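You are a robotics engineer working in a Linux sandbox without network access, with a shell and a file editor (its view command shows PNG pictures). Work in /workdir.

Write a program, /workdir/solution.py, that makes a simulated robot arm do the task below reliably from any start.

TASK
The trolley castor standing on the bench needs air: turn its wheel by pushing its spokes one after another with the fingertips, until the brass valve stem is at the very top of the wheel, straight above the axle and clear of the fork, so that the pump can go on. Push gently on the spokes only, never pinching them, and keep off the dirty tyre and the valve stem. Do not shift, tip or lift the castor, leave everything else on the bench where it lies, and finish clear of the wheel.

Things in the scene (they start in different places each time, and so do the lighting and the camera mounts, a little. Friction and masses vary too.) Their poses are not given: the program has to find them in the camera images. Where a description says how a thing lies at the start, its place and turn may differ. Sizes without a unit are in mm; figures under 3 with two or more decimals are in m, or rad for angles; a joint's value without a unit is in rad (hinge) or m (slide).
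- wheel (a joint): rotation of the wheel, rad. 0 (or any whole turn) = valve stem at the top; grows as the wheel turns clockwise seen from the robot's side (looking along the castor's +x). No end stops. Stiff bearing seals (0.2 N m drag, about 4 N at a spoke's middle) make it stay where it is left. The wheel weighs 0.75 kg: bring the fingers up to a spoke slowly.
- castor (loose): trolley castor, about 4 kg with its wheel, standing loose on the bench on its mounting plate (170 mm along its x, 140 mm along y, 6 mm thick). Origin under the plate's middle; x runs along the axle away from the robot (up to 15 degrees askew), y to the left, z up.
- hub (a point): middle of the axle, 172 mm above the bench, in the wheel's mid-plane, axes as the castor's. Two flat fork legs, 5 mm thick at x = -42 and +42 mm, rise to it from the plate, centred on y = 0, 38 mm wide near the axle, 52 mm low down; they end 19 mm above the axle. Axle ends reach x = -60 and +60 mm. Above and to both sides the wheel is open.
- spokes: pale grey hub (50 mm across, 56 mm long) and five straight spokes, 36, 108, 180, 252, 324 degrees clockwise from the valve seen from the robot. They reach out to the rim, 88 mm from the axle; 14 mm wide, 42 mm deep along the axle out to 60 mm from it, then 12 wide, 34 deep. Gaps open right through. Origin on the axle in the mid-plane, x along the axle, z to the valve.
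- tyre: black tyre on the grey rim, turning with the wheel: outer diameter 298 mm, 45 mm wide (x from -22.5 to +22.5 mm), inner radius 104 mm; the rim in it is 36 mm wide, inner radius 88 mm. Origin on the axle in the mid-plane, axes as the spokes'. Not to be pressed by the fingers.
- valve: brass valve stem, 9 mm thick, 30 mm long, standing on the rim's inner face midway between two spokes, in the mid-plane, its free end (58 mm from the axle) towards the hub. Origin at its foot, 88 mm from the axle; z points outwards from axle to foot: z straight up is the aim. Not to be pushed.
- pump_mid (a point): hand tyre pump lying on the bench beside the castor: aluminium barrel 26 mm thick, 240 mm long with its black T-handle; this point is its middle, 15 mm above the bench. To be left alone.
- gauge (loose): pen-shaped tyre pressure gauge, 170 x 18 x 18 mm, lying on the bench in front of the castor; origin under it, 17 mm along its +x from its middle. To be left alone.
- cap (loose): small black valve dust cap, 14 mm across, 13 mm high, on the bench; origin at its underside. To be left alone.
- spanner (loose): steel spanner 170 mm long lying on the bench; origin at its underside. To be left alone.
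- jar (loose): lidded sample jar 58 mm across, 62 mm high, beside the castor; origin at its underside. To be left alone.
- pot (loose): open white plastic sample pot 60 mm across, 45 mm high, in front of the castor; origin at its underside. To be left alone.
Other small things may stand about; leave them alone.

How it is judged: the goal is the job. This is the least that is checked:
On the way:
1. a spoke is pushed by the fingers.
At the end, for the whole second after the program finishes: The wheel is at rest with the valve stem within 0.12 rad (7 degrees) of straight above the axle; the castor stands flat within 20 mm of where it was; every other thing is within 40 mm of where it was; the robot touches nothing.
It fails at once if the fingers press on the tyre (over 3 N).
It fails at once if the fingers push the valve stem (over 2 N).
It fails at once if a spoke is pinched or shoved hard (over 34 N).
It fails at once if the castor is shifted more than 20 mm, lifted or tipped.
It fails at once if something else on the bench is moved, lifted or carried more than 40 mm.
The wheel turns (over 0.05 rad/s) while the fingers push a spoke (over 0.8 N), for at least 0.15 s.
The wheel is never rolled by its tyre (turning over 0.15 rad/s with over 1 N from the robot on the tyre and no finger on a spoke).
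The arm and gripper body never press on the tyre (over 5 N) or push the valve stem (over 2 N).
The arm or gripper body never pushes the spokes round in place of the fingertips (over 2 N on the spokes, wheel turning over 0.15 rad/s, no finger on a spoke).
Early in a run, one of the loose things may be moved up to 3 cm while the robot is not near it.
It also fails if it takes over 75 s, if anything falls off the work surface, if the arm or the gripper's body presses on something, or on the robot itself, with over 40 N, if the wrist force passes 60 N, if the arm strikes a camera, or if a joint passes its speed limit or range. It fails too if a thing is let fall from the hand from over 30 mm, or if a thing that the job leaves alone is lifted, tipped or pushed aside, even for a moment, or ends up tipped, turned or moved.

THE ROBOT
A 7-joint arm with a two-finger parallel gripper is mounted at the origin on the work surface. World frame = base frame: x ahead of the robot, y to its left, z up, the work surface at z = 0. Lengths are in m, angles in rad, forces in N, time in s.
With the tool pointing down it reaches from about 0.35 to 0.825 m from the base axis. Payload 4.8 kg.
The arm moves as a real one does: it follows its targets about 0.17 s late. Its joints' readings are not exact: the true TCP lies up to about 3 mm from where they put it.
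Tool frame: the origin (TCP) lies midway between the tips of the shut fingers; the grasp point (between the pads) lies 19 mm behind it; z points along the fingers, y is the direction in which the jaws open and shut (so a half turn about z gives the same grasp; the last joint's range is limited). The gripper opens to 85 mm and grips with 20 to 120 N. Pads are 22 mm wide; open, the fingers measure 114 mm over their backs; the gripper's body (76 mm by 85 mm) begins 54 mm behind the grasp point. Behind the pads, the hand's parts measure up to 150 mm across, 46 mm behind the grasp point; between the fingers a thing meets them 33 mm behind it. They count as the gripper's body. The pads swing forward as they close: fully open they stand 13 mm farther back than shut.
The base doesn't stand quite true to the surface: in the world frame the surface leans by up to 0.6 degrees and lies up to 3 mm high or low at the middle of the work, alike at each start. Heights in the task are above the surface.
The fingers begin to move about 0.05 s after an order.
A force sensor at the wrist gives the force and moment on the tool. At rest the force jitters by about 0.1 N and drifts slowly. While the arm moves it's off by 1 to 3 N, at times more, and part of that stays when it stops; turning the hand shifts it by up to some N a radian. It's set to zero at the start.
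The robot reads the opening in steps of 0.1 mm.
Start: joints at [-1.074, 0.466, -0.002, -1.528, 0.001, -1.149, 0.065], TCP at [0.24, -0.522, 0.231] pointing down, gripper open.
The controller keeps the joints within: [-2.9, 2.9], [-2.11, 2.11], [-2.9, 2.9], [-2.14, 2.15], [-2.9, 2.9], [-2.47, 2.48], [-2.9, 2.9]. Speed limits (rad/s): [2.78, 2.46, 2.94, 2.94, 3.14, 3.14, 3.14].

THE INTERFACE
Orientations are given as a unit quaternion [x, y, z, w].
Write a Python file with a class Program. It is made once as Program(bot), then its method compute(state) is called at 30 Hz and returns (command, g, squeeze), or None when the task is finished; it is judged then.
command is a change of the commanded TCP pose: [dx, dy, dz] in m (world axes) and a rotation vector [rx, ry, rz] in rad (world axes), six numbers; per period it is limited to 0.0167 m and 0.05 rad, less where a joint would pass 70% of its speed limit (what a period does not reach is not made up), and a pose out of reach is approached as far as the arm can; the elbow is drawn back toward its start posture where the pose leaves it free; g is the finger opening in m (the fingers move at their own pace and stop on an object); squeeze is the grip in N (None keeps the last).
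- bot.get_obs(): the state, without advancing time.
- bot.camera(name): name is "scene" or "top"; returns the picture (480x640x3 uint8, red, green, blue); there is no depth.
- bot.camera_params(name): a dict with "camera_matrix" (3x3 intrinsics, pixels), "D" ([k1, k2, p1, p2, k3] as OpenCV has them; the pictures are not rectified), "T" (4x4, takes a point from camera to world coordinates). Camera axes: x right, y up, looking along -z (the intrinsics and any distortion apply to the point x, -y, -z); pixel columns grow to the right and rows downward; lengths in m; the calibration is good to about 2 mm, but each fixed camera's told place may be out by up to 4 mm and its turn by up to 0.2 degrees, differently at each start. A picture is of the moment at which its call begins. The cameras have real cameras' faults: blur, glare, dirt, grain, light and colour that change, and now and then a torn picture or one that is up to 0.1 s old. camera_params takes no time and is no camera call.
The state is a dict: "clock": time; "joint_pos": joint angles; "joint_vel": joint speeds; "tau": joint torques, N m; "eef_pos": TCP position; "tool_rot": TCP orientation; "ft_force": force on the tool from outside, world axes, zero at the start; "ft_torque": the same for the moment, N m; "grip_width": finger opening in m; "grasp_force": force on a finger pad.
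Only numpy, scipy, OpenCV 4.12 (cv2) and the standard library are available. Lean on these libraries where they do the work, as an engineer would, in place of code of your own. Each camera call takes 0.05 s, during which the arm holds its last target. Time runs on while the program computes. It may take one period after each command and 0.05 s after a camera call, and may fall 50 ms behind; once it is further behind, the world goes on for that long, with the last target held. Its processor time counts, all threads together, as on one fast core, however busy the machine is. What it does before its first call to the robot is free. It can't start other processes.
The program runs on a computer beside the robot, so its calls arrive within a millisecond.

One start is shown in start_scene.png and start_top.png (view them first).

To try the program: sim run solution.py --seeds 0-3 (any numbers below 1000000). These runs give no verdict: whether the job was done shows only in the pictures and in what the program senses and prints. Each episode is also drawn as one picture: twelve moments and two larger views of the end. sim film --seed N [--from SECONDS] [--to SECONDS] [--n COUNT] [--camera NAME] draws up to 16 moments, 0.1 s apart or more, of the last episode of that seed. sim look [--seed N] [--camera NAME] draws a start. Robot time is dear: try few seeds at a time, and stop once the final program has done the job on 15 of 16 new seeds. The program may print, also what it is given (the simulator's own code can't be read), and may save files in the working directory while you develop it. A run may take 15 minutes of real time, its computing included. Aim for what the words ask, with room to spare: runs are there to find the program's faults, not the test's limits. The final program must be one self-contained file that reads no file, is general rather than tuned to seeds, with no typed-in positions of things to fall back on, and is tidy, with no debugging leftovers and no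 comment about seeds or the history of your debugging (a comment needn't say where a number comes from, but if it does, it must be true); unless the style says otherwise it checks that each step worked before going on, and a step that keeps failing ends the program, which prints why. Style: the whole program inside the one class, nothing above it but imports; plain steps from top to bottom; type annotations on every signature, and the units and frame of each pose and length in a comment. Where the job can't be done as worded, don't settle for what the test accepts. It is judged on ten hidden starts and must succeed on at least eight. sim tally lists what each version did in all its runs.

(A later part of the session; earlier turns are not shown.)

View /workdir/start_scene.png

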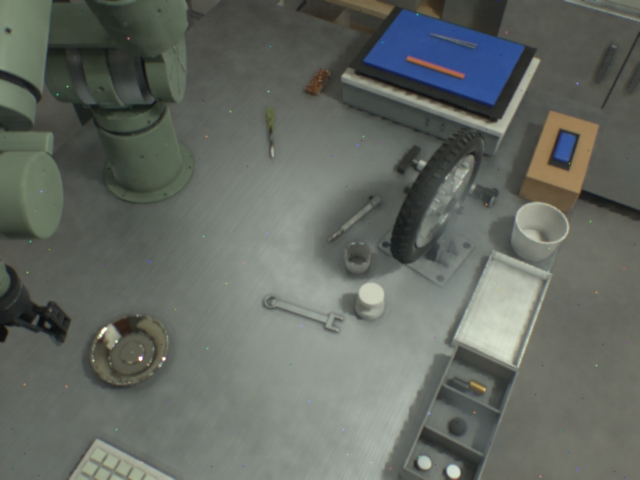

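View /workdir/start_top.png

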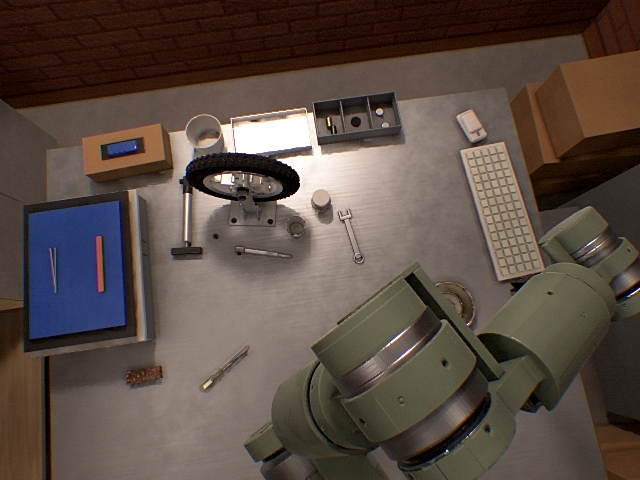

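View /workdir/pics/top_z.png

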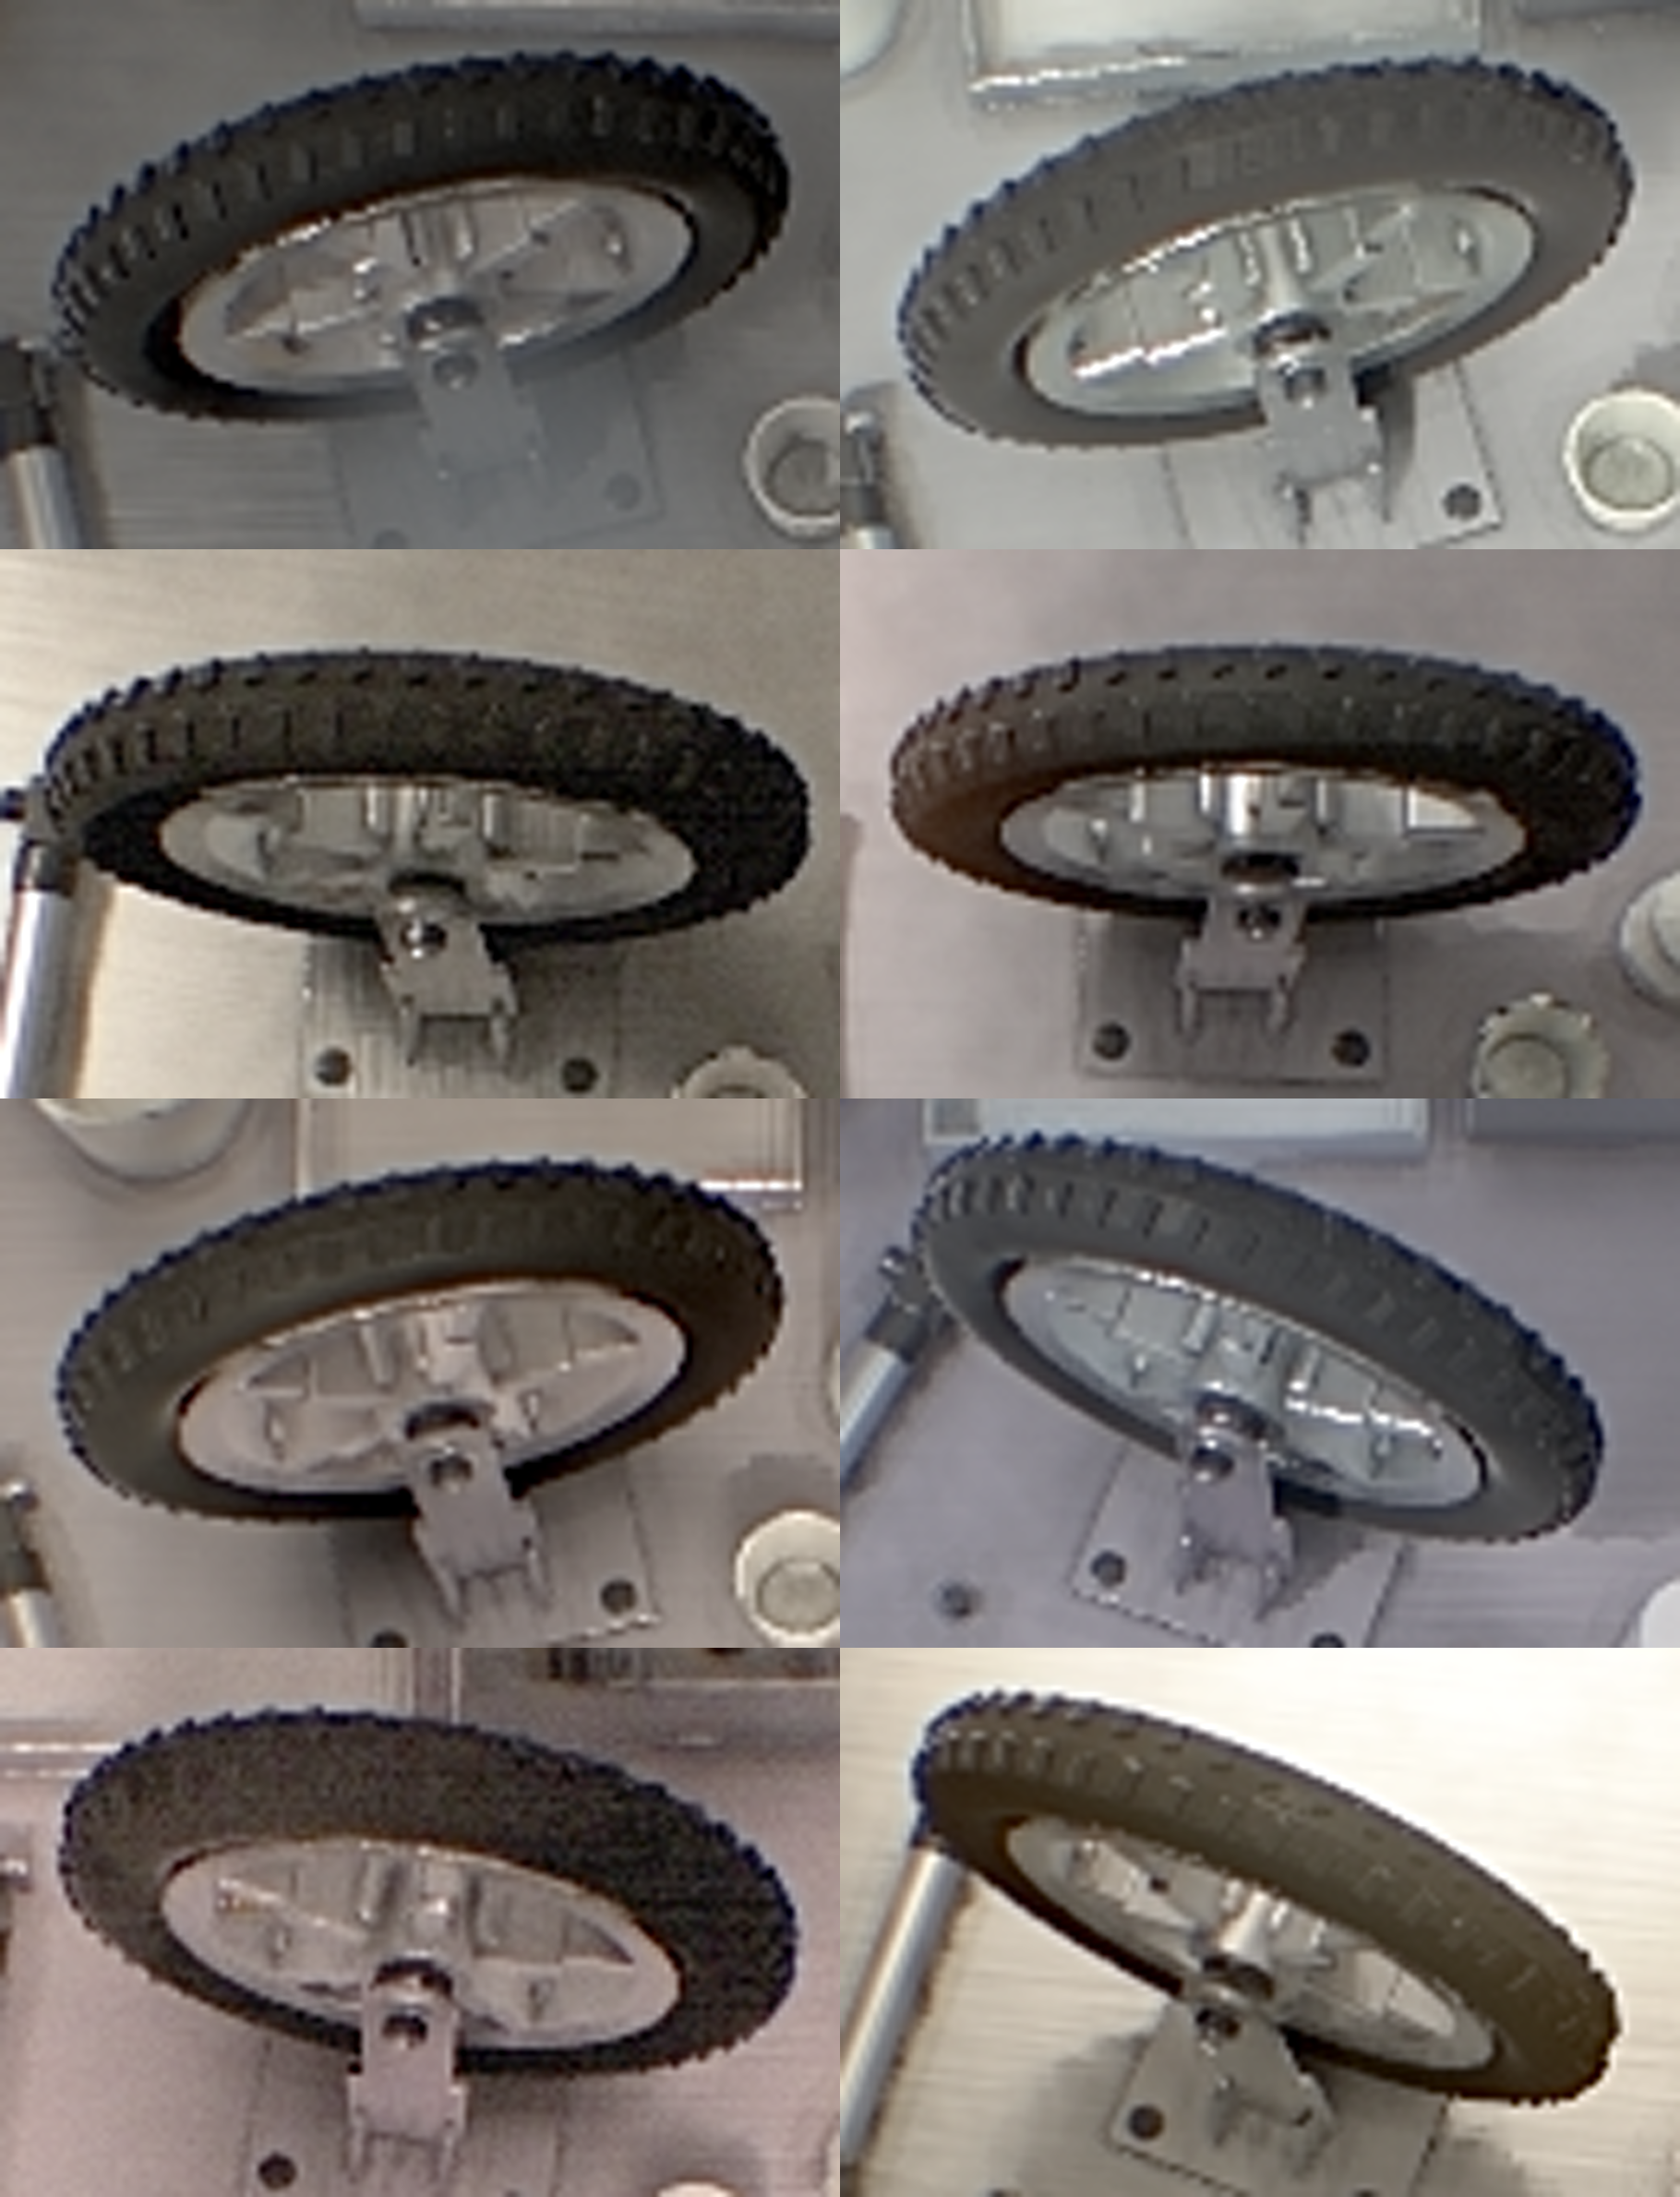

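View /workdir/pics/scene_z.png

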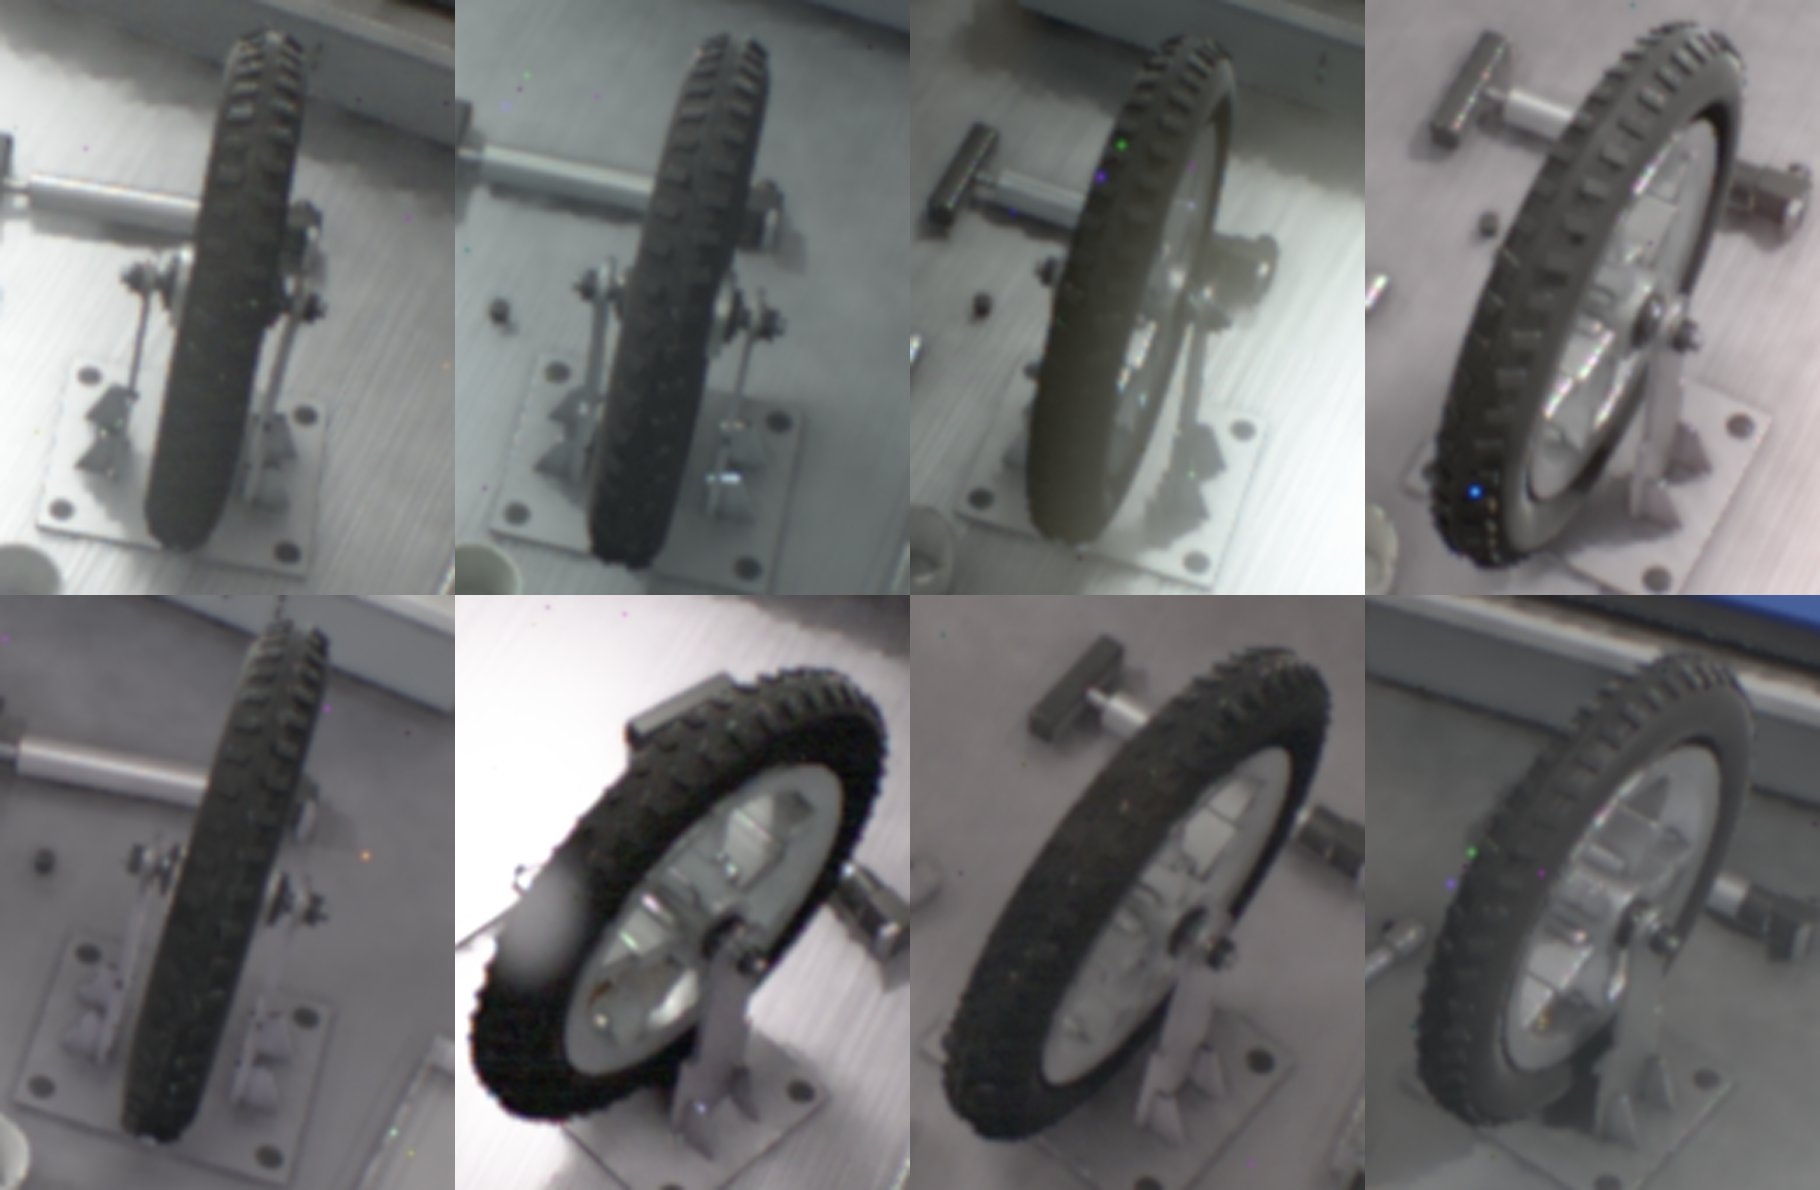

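```bash
cd /workdir; cat > v3.py <<'E'
import pickle,cv2,numpy as np
C={'top':[(267,178),(280,178),(283,202),(362,194),(267,174),(303,173),(328,170),(260,193)],'scene':[(424,185),(408,200),(368,180),(335,270),(447,215),(400,222),(402,260),(398,148)]}
for n in('top','scene'):
    f=[]
    for i in range(8):
        d=pickle.load(open(f'data/s{i}.pkl','rb'))
        ims=np.array(d[n]['im']).astype(float)
        im=np.mean(ims,0)[...,::-1]
        x,y=C[n][i]
        print(n,i,ims[:,y-20:y+20,x-30:x+30].std(0).mean(),ims[:,y-20:y+20,x-30:x+30].mean((1,2,3)).round(1),[np.round(cv2.phaseCorrelate(ims[0,...,1],k[...,1])[0],2).tolist() for k in ims[1:4]])
        c=im[y-25:y+30,x-50:x+50] if n=='top' else im[y-65:y+65,x-45:x+45]
        c=c/np.median(c.reshape(-1,3)/c.mean(2).reshape(-1,1),0)
        g=c.mean(2,keepdims=True); c=np.clip((g+4*(c-g))*160/np.percentile(g,80),0,255).astype('uint8')
        s=8 if n=='top' else 5
        f.append(cv2.resize(c,None,fx=s,fy=s,interpolation=cv2.INTER_CUBIC))
    cv2.imwrite(f'pics/{n}_z.png',np.vstack([np.hstack(f[i:i+2]) for i in (0,2,4,6)]) if n=='top' else np.vstack([np.hstack(f[:4]),np.hstack(f[4:])]))
E
python3 v3.py; sim look --seed 0 --camera xx; sim look --seed 0; ls pics
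```

View /workdir/pics/top_z.png

View /workdir/pics/scene_z.png

```text
top 0 1.2362606033286019 [52.9 52.6 53.3 52.9 52.9 52.6] [[0.0, -0.0], [0.0, -0.0], [-0.0, -0.0]]
top 1 1.2474795807087466 [88.7 87.5 86.7 86.8 87.5 87.5] [[-0.0, 0.0], [-0.0, -0.0], [-0.0, -0.0]]
top 2 5.858006266655497 [41.3 43.  40.8 41.9 39.2 40.3] [[-0.02, 0.01], [-0.01, 0.01], [-0.01, 0.01]]
top 3 2.062558524963825 [47.3 47.  47.4 47.2 47.2 46.4] [[-0.01, 0.01], [0.0, 0.01], [0.0, -0.0]]
top 4 2.5621323395121283 [63.4 67.9 64.2 64.1 67.7 63. ] [[0.02, 0.0], [0.01, 0.0], [0.01, 0.0]]
top 5 1.0410989522458043 [71.7 71.7 71.6 71.8 71.9 71.7] [[-0.0, 0.01], [-0.01, 0.0], [-0.0, 0.01]]
top 6 7.788762818983257 [69.3 64.5 68.1 68.4 65.6 69.9] [[0.0, 0.02], [-0.0, 0.01], [0.01, 0.01]]
top 7 1.167420991098414 [77.2 77.3 77.8 77.  77.9 78.4] [[0.01, -0.0], [0.0, -0.0], [-0.01, 0.0]]
scene 0 6.222492582890336 [70.1 83.4 71.7 73.6 81.8 69.7] [[0.01, 0.0], [0.01, -0.01], [-0.0, -0.0]]
scene 1 1.2275528984121251 [55.7 53.1 56.1 54.8 54.7 56.1] [[-0.0, 0.0], [-0.01, -0.0], [-0.0, -0.0]]
scene 2 1.2356824053736526 [64.9 64.5 65.3 62.5 62.6 64.4] [[-0.0, -0.0], [-0.0, -0.01], [0.0, -0.0]]
scene 3 1.8166520037232574 [68.7 69.1 71.1 68.7 73.4 71.1] [[0.01, -0.0], [0.0, -0.01], [0.0, 0.0]]
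scene 4 1.5870575693994649 [46.2 49.3 46.6 47.5 45.7 45.2] [[0.0, -0.0], [-0.01, -0.01], [0.0, -0.0]]
scene 5 2.5197578368832874 [55.  56.  54.5 55.  56.  54.9] [[-0.01, -0.0], [-0.01, -0.0], [-0.01, 0.0]]
scene 6 1.4552355778470736 [43.7 44.5 43.7 43.6 44.  44.4] [[-0.0, 0.0], [0.0, -0.0], [-0.0, -0.0]]
scene 7 0.9651517133841394 [60.  57.9 58.8 60.  60.1 60.2] [[0.0, 0.0], [0.0, 0.0], [0.0, 0.0]]
picture: /workdir/pics/look_2.png
look_2.png
scene_full.png
scene_z.png
top_full.png
top_z.png
/workdir/v3.py:12: RuntimeWarning: invalid value encountered in divide
  c=c/np.median(c.reshape(-1,3)/c.mean(2).reshape(-1,1),0)
/workdir/v3.py:13: RuntimeWarning: invalid value encountered in cast
  g=c.mean(2,keepdims=True); c=np.clip((g+4*(c-g))*160/np.percentile(g,80),0,255).astype('uint8')
refused: cameras: scene, top
```

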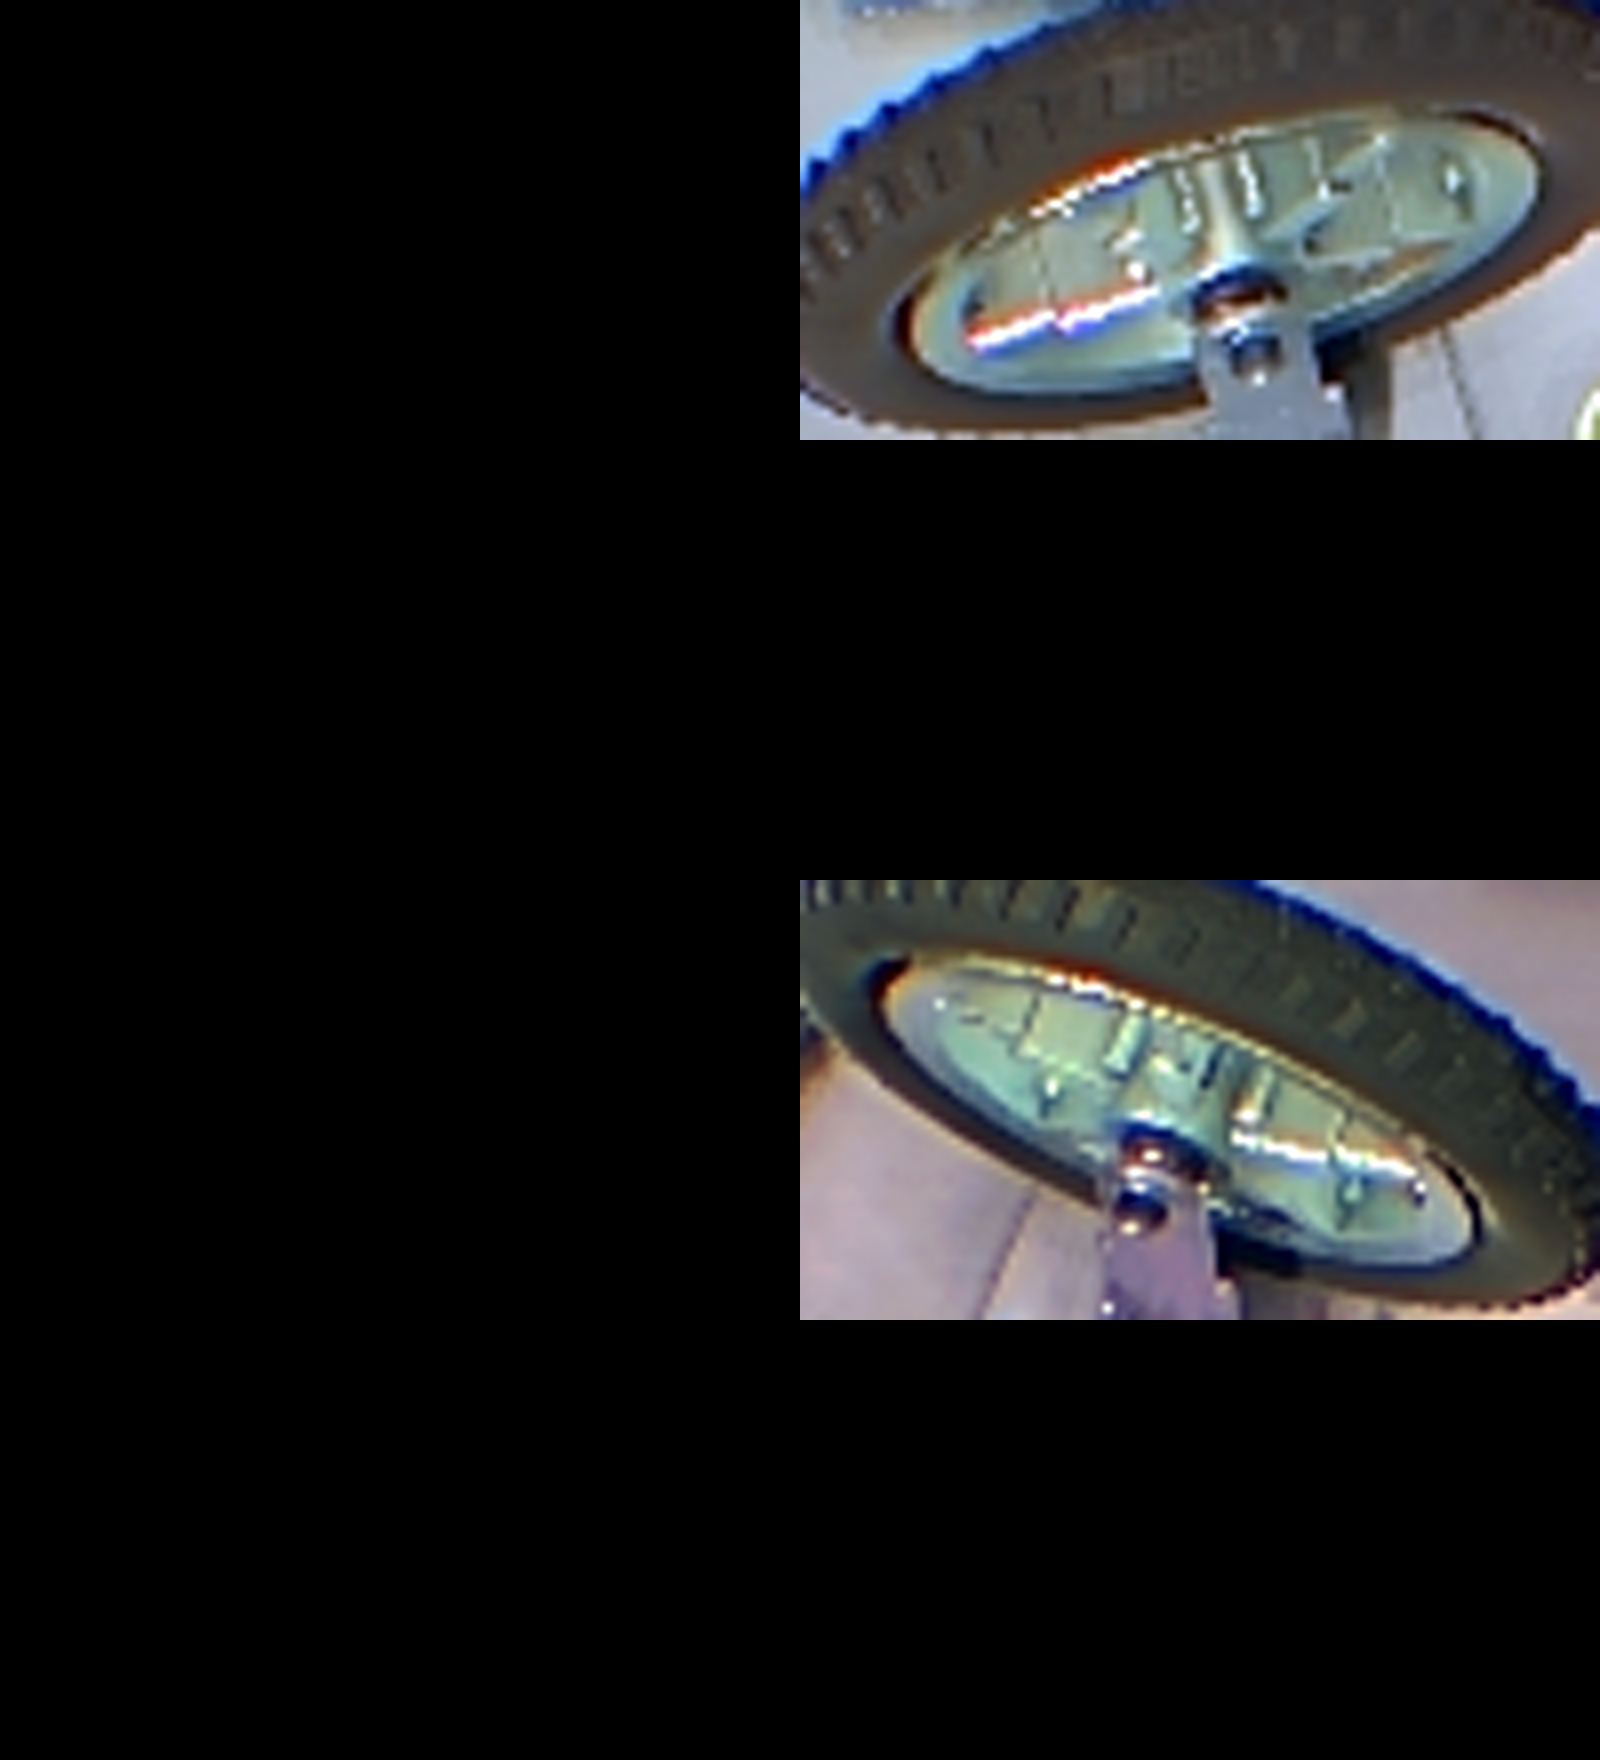

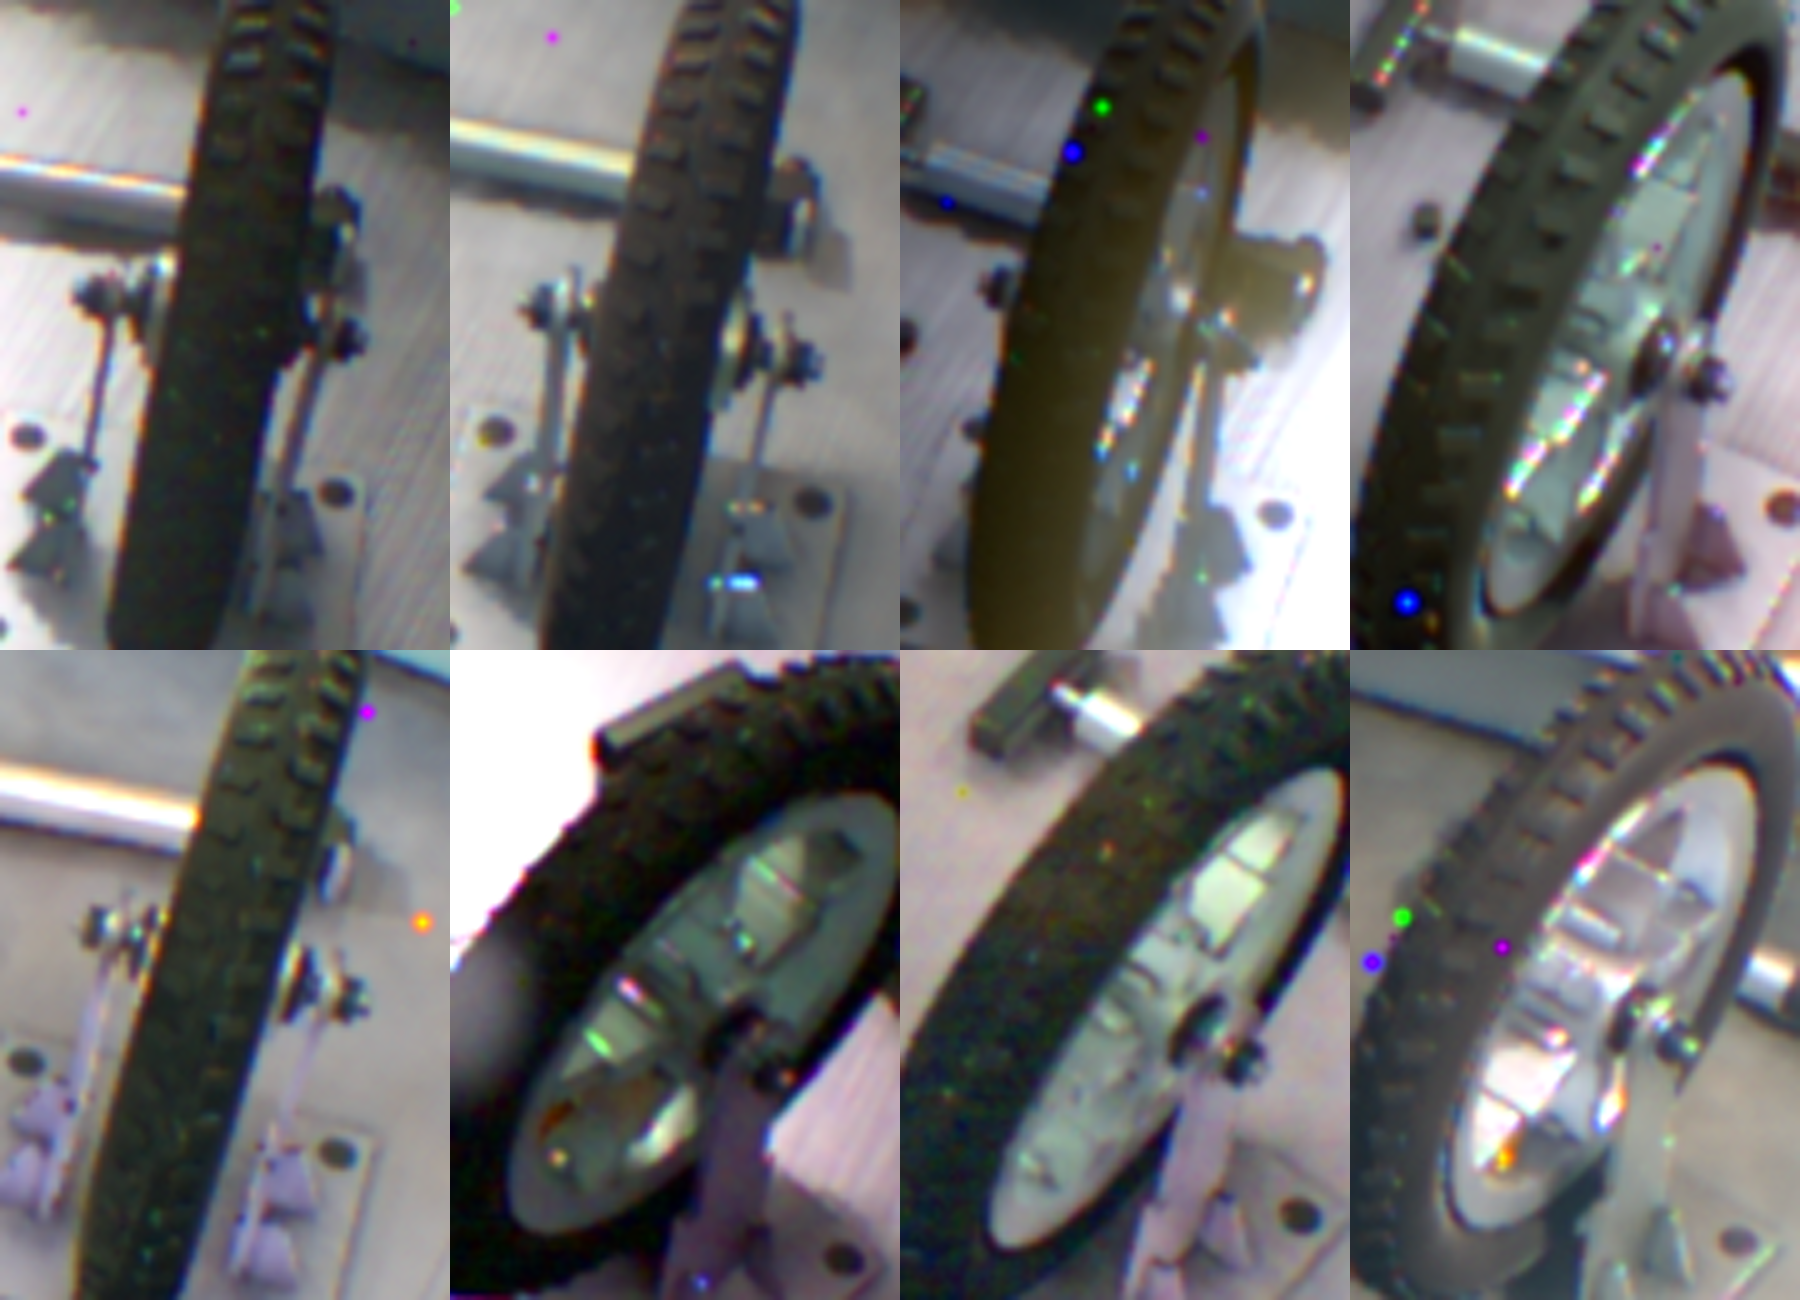

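```bash
cd /workdir; cat > v3.py <<'E'
import pickle,cv2,numpy as np
C={'top':[(267,178),(280,178),(283,202),(362,194),(267,174),(303,173),(328,170),(260,193)],'scene':[(424,185),(408,200),(368,180),(335,270),(447,215),(400,222),(402,260),(398,148)]}
for n in('top','scene'):
    f=[]
    for i in range(8):
        d=pickle.load(open(f'data/s{i}.pkl','rb'))
        ims=np.array(d[n]['im']).astype(float)
        im=np.mean(ims,0).astype('float32')
        hp=lambda a:a-cv2.GaussianBlur(a,(0,0),3)
        for ch in (0,2):
            W=np.eye(2,3,dtype='float32')
            _,W=cv2.findTransformECC(hp(im[...,1]),hp(im[...,ch]),W,cv2.MOTION_AFFINE,(3,30,1e-6),None,1)
            print(n,i,ch,((W[:,:2]-np.eye(2))*1000).round(2).ravel(),(W@[320,240,1]-[320,240]).round(2))
            im[...,ch]=cv2.warpAffine(im[...,ch],W,(640,480),flags=cv2.INTER_CUBIC|cv2.WARP_INVERSE_MAP)
        im=im[...,::-1]+2
        x,y=C[n][i]
        c=im[y-25:y+30,x-50:x+50] if n=='top' else im[y-65:y+65,x-45:x+45]
        k=im[y-8:y+8,x-25:x+25]
        c=c/np.median(k.reshape(-1,3)/k.mean(2).reshape(-1,1),0)
        g=c.mean(2,keepdims=True); c=np.clip((g+5*(c-g))*160/np.percentile(g,80),0,255).astype('uint8')
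        s=8 if n=='top' else 5
        f.append(cv2.resize(c,None,fx=s,fy=s,interpolation=cv2.INTER_CUBIC))
    cv2.imwrite(f'pics/{n}_z.png',np.vstack([np.hstack(f[i:i+2]) for i in (0,2,4,6)]) if n=='top' else np.vstack([np.hstack(f[:4]),np.hstack(f[4:])]))
E
python3 v3.py
```

View /workdir/pics/top_z.png

```text
top 0 0 [ 1.49 -0.16  0.03  1.28] [-0.01 -0.  ]
top 0 2 [-1.7   0.1  -0.   -1.49] [ 0.01 -0.01]
top 1 0 [1.38 0.   0.03 1.46] [-0.01 -0.  ]
top 1 2 [-1.53 -0.08  0.01 -1.52] [ 0.   -0.01]
top 2 0 [ 1.28 -0.02  0.03  1.26] [-0. -0.]
top 2 2 [-1.33 -0.09 -0.08 -1.34] [0.01 0.  ]
top 3 0 [ 1.27 -0.14 -0.04  1.4 ] [-0.01 -0.02]
top 3 2 [-1.44  0.03 -0.02 -1.61] [0.01 0.01]
top 4 0 [1.4  0.07 0.01 1.38] [-0.01  0.01]
top 4 2 [-1.43 -0.08  0.01 -1.54] [0.01 0.  ]
top 5 0 [ 1.42 -0.15  0.02  1.29] [-0.01 -0.01]
top 5 2 [-1.61  0.07 -0.04 -1.61] [0.   0.02]
top 6 0 [1.23 0.11 0.06 1.31] [0.   0.01]
top 6 2 [-1.2  -0.05 -0.01 -1.26] [-0.01 -0.01]
top 7 0 [ 1.3  -0.08 -0.04  1.37] [-0.01 -0.01]
top 7 2 [-1.34  0.09  0.   -1.57] [0.01 0.01]
scene 0 0 [ 1.25 -0.01  0.07  1.07] [0.   0.01]
scene 0 2 [-1.45 -0.01 -0.   -1.33] [-0.   -0.01]
scene 1 0 [1.3  0.04 0.02 1.1 ] [-0.01  0.02]
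scene 1 2 [-1.5   0.06  0.02 -1.3 ] [ 0.   -0.03]
scene 2 0 [ 1.13 -0.    0.03  1.  ] [-0.01  0.02]
scene 2 2 [-1.41 -0.05  0.13 -1.24] [ 0.01 -0.03]
scene 3 0 [1.1  0.   0.04 1.04] [-0.    0.03]
scene 3 2 [-1.51 -0.07 -0.01 -1.19] [ 0.02 -0.04]
scene 4 0 [1.28 0.09 0.05 1.15] [-0.01 -0.01]
scene 4 2 [-1.47  0.09  0.05 -1.34] [-0.   -0.04]
scene 5 0 [ 1.15 -0.01  0.02  0.98] [0.03 0.01]
scene 5 2 [-1.48 -0.05  0.09 -1.41] [ 0.02 -0.01]
scene 6 0 [1.33 0.2  0.08 1.27] [-0.01  0.02]
scene 6 2 [-1.51  0.04 -0.01 -1.14] [ 0.01 -0.05]
scene 7 0 [ 1.16 -0.04  0.06  1.06] [-0.    0.01]
scene 7 2 [-1.58 -0.1  -0.01 -1.23] [ 0.01 -0.04]
```

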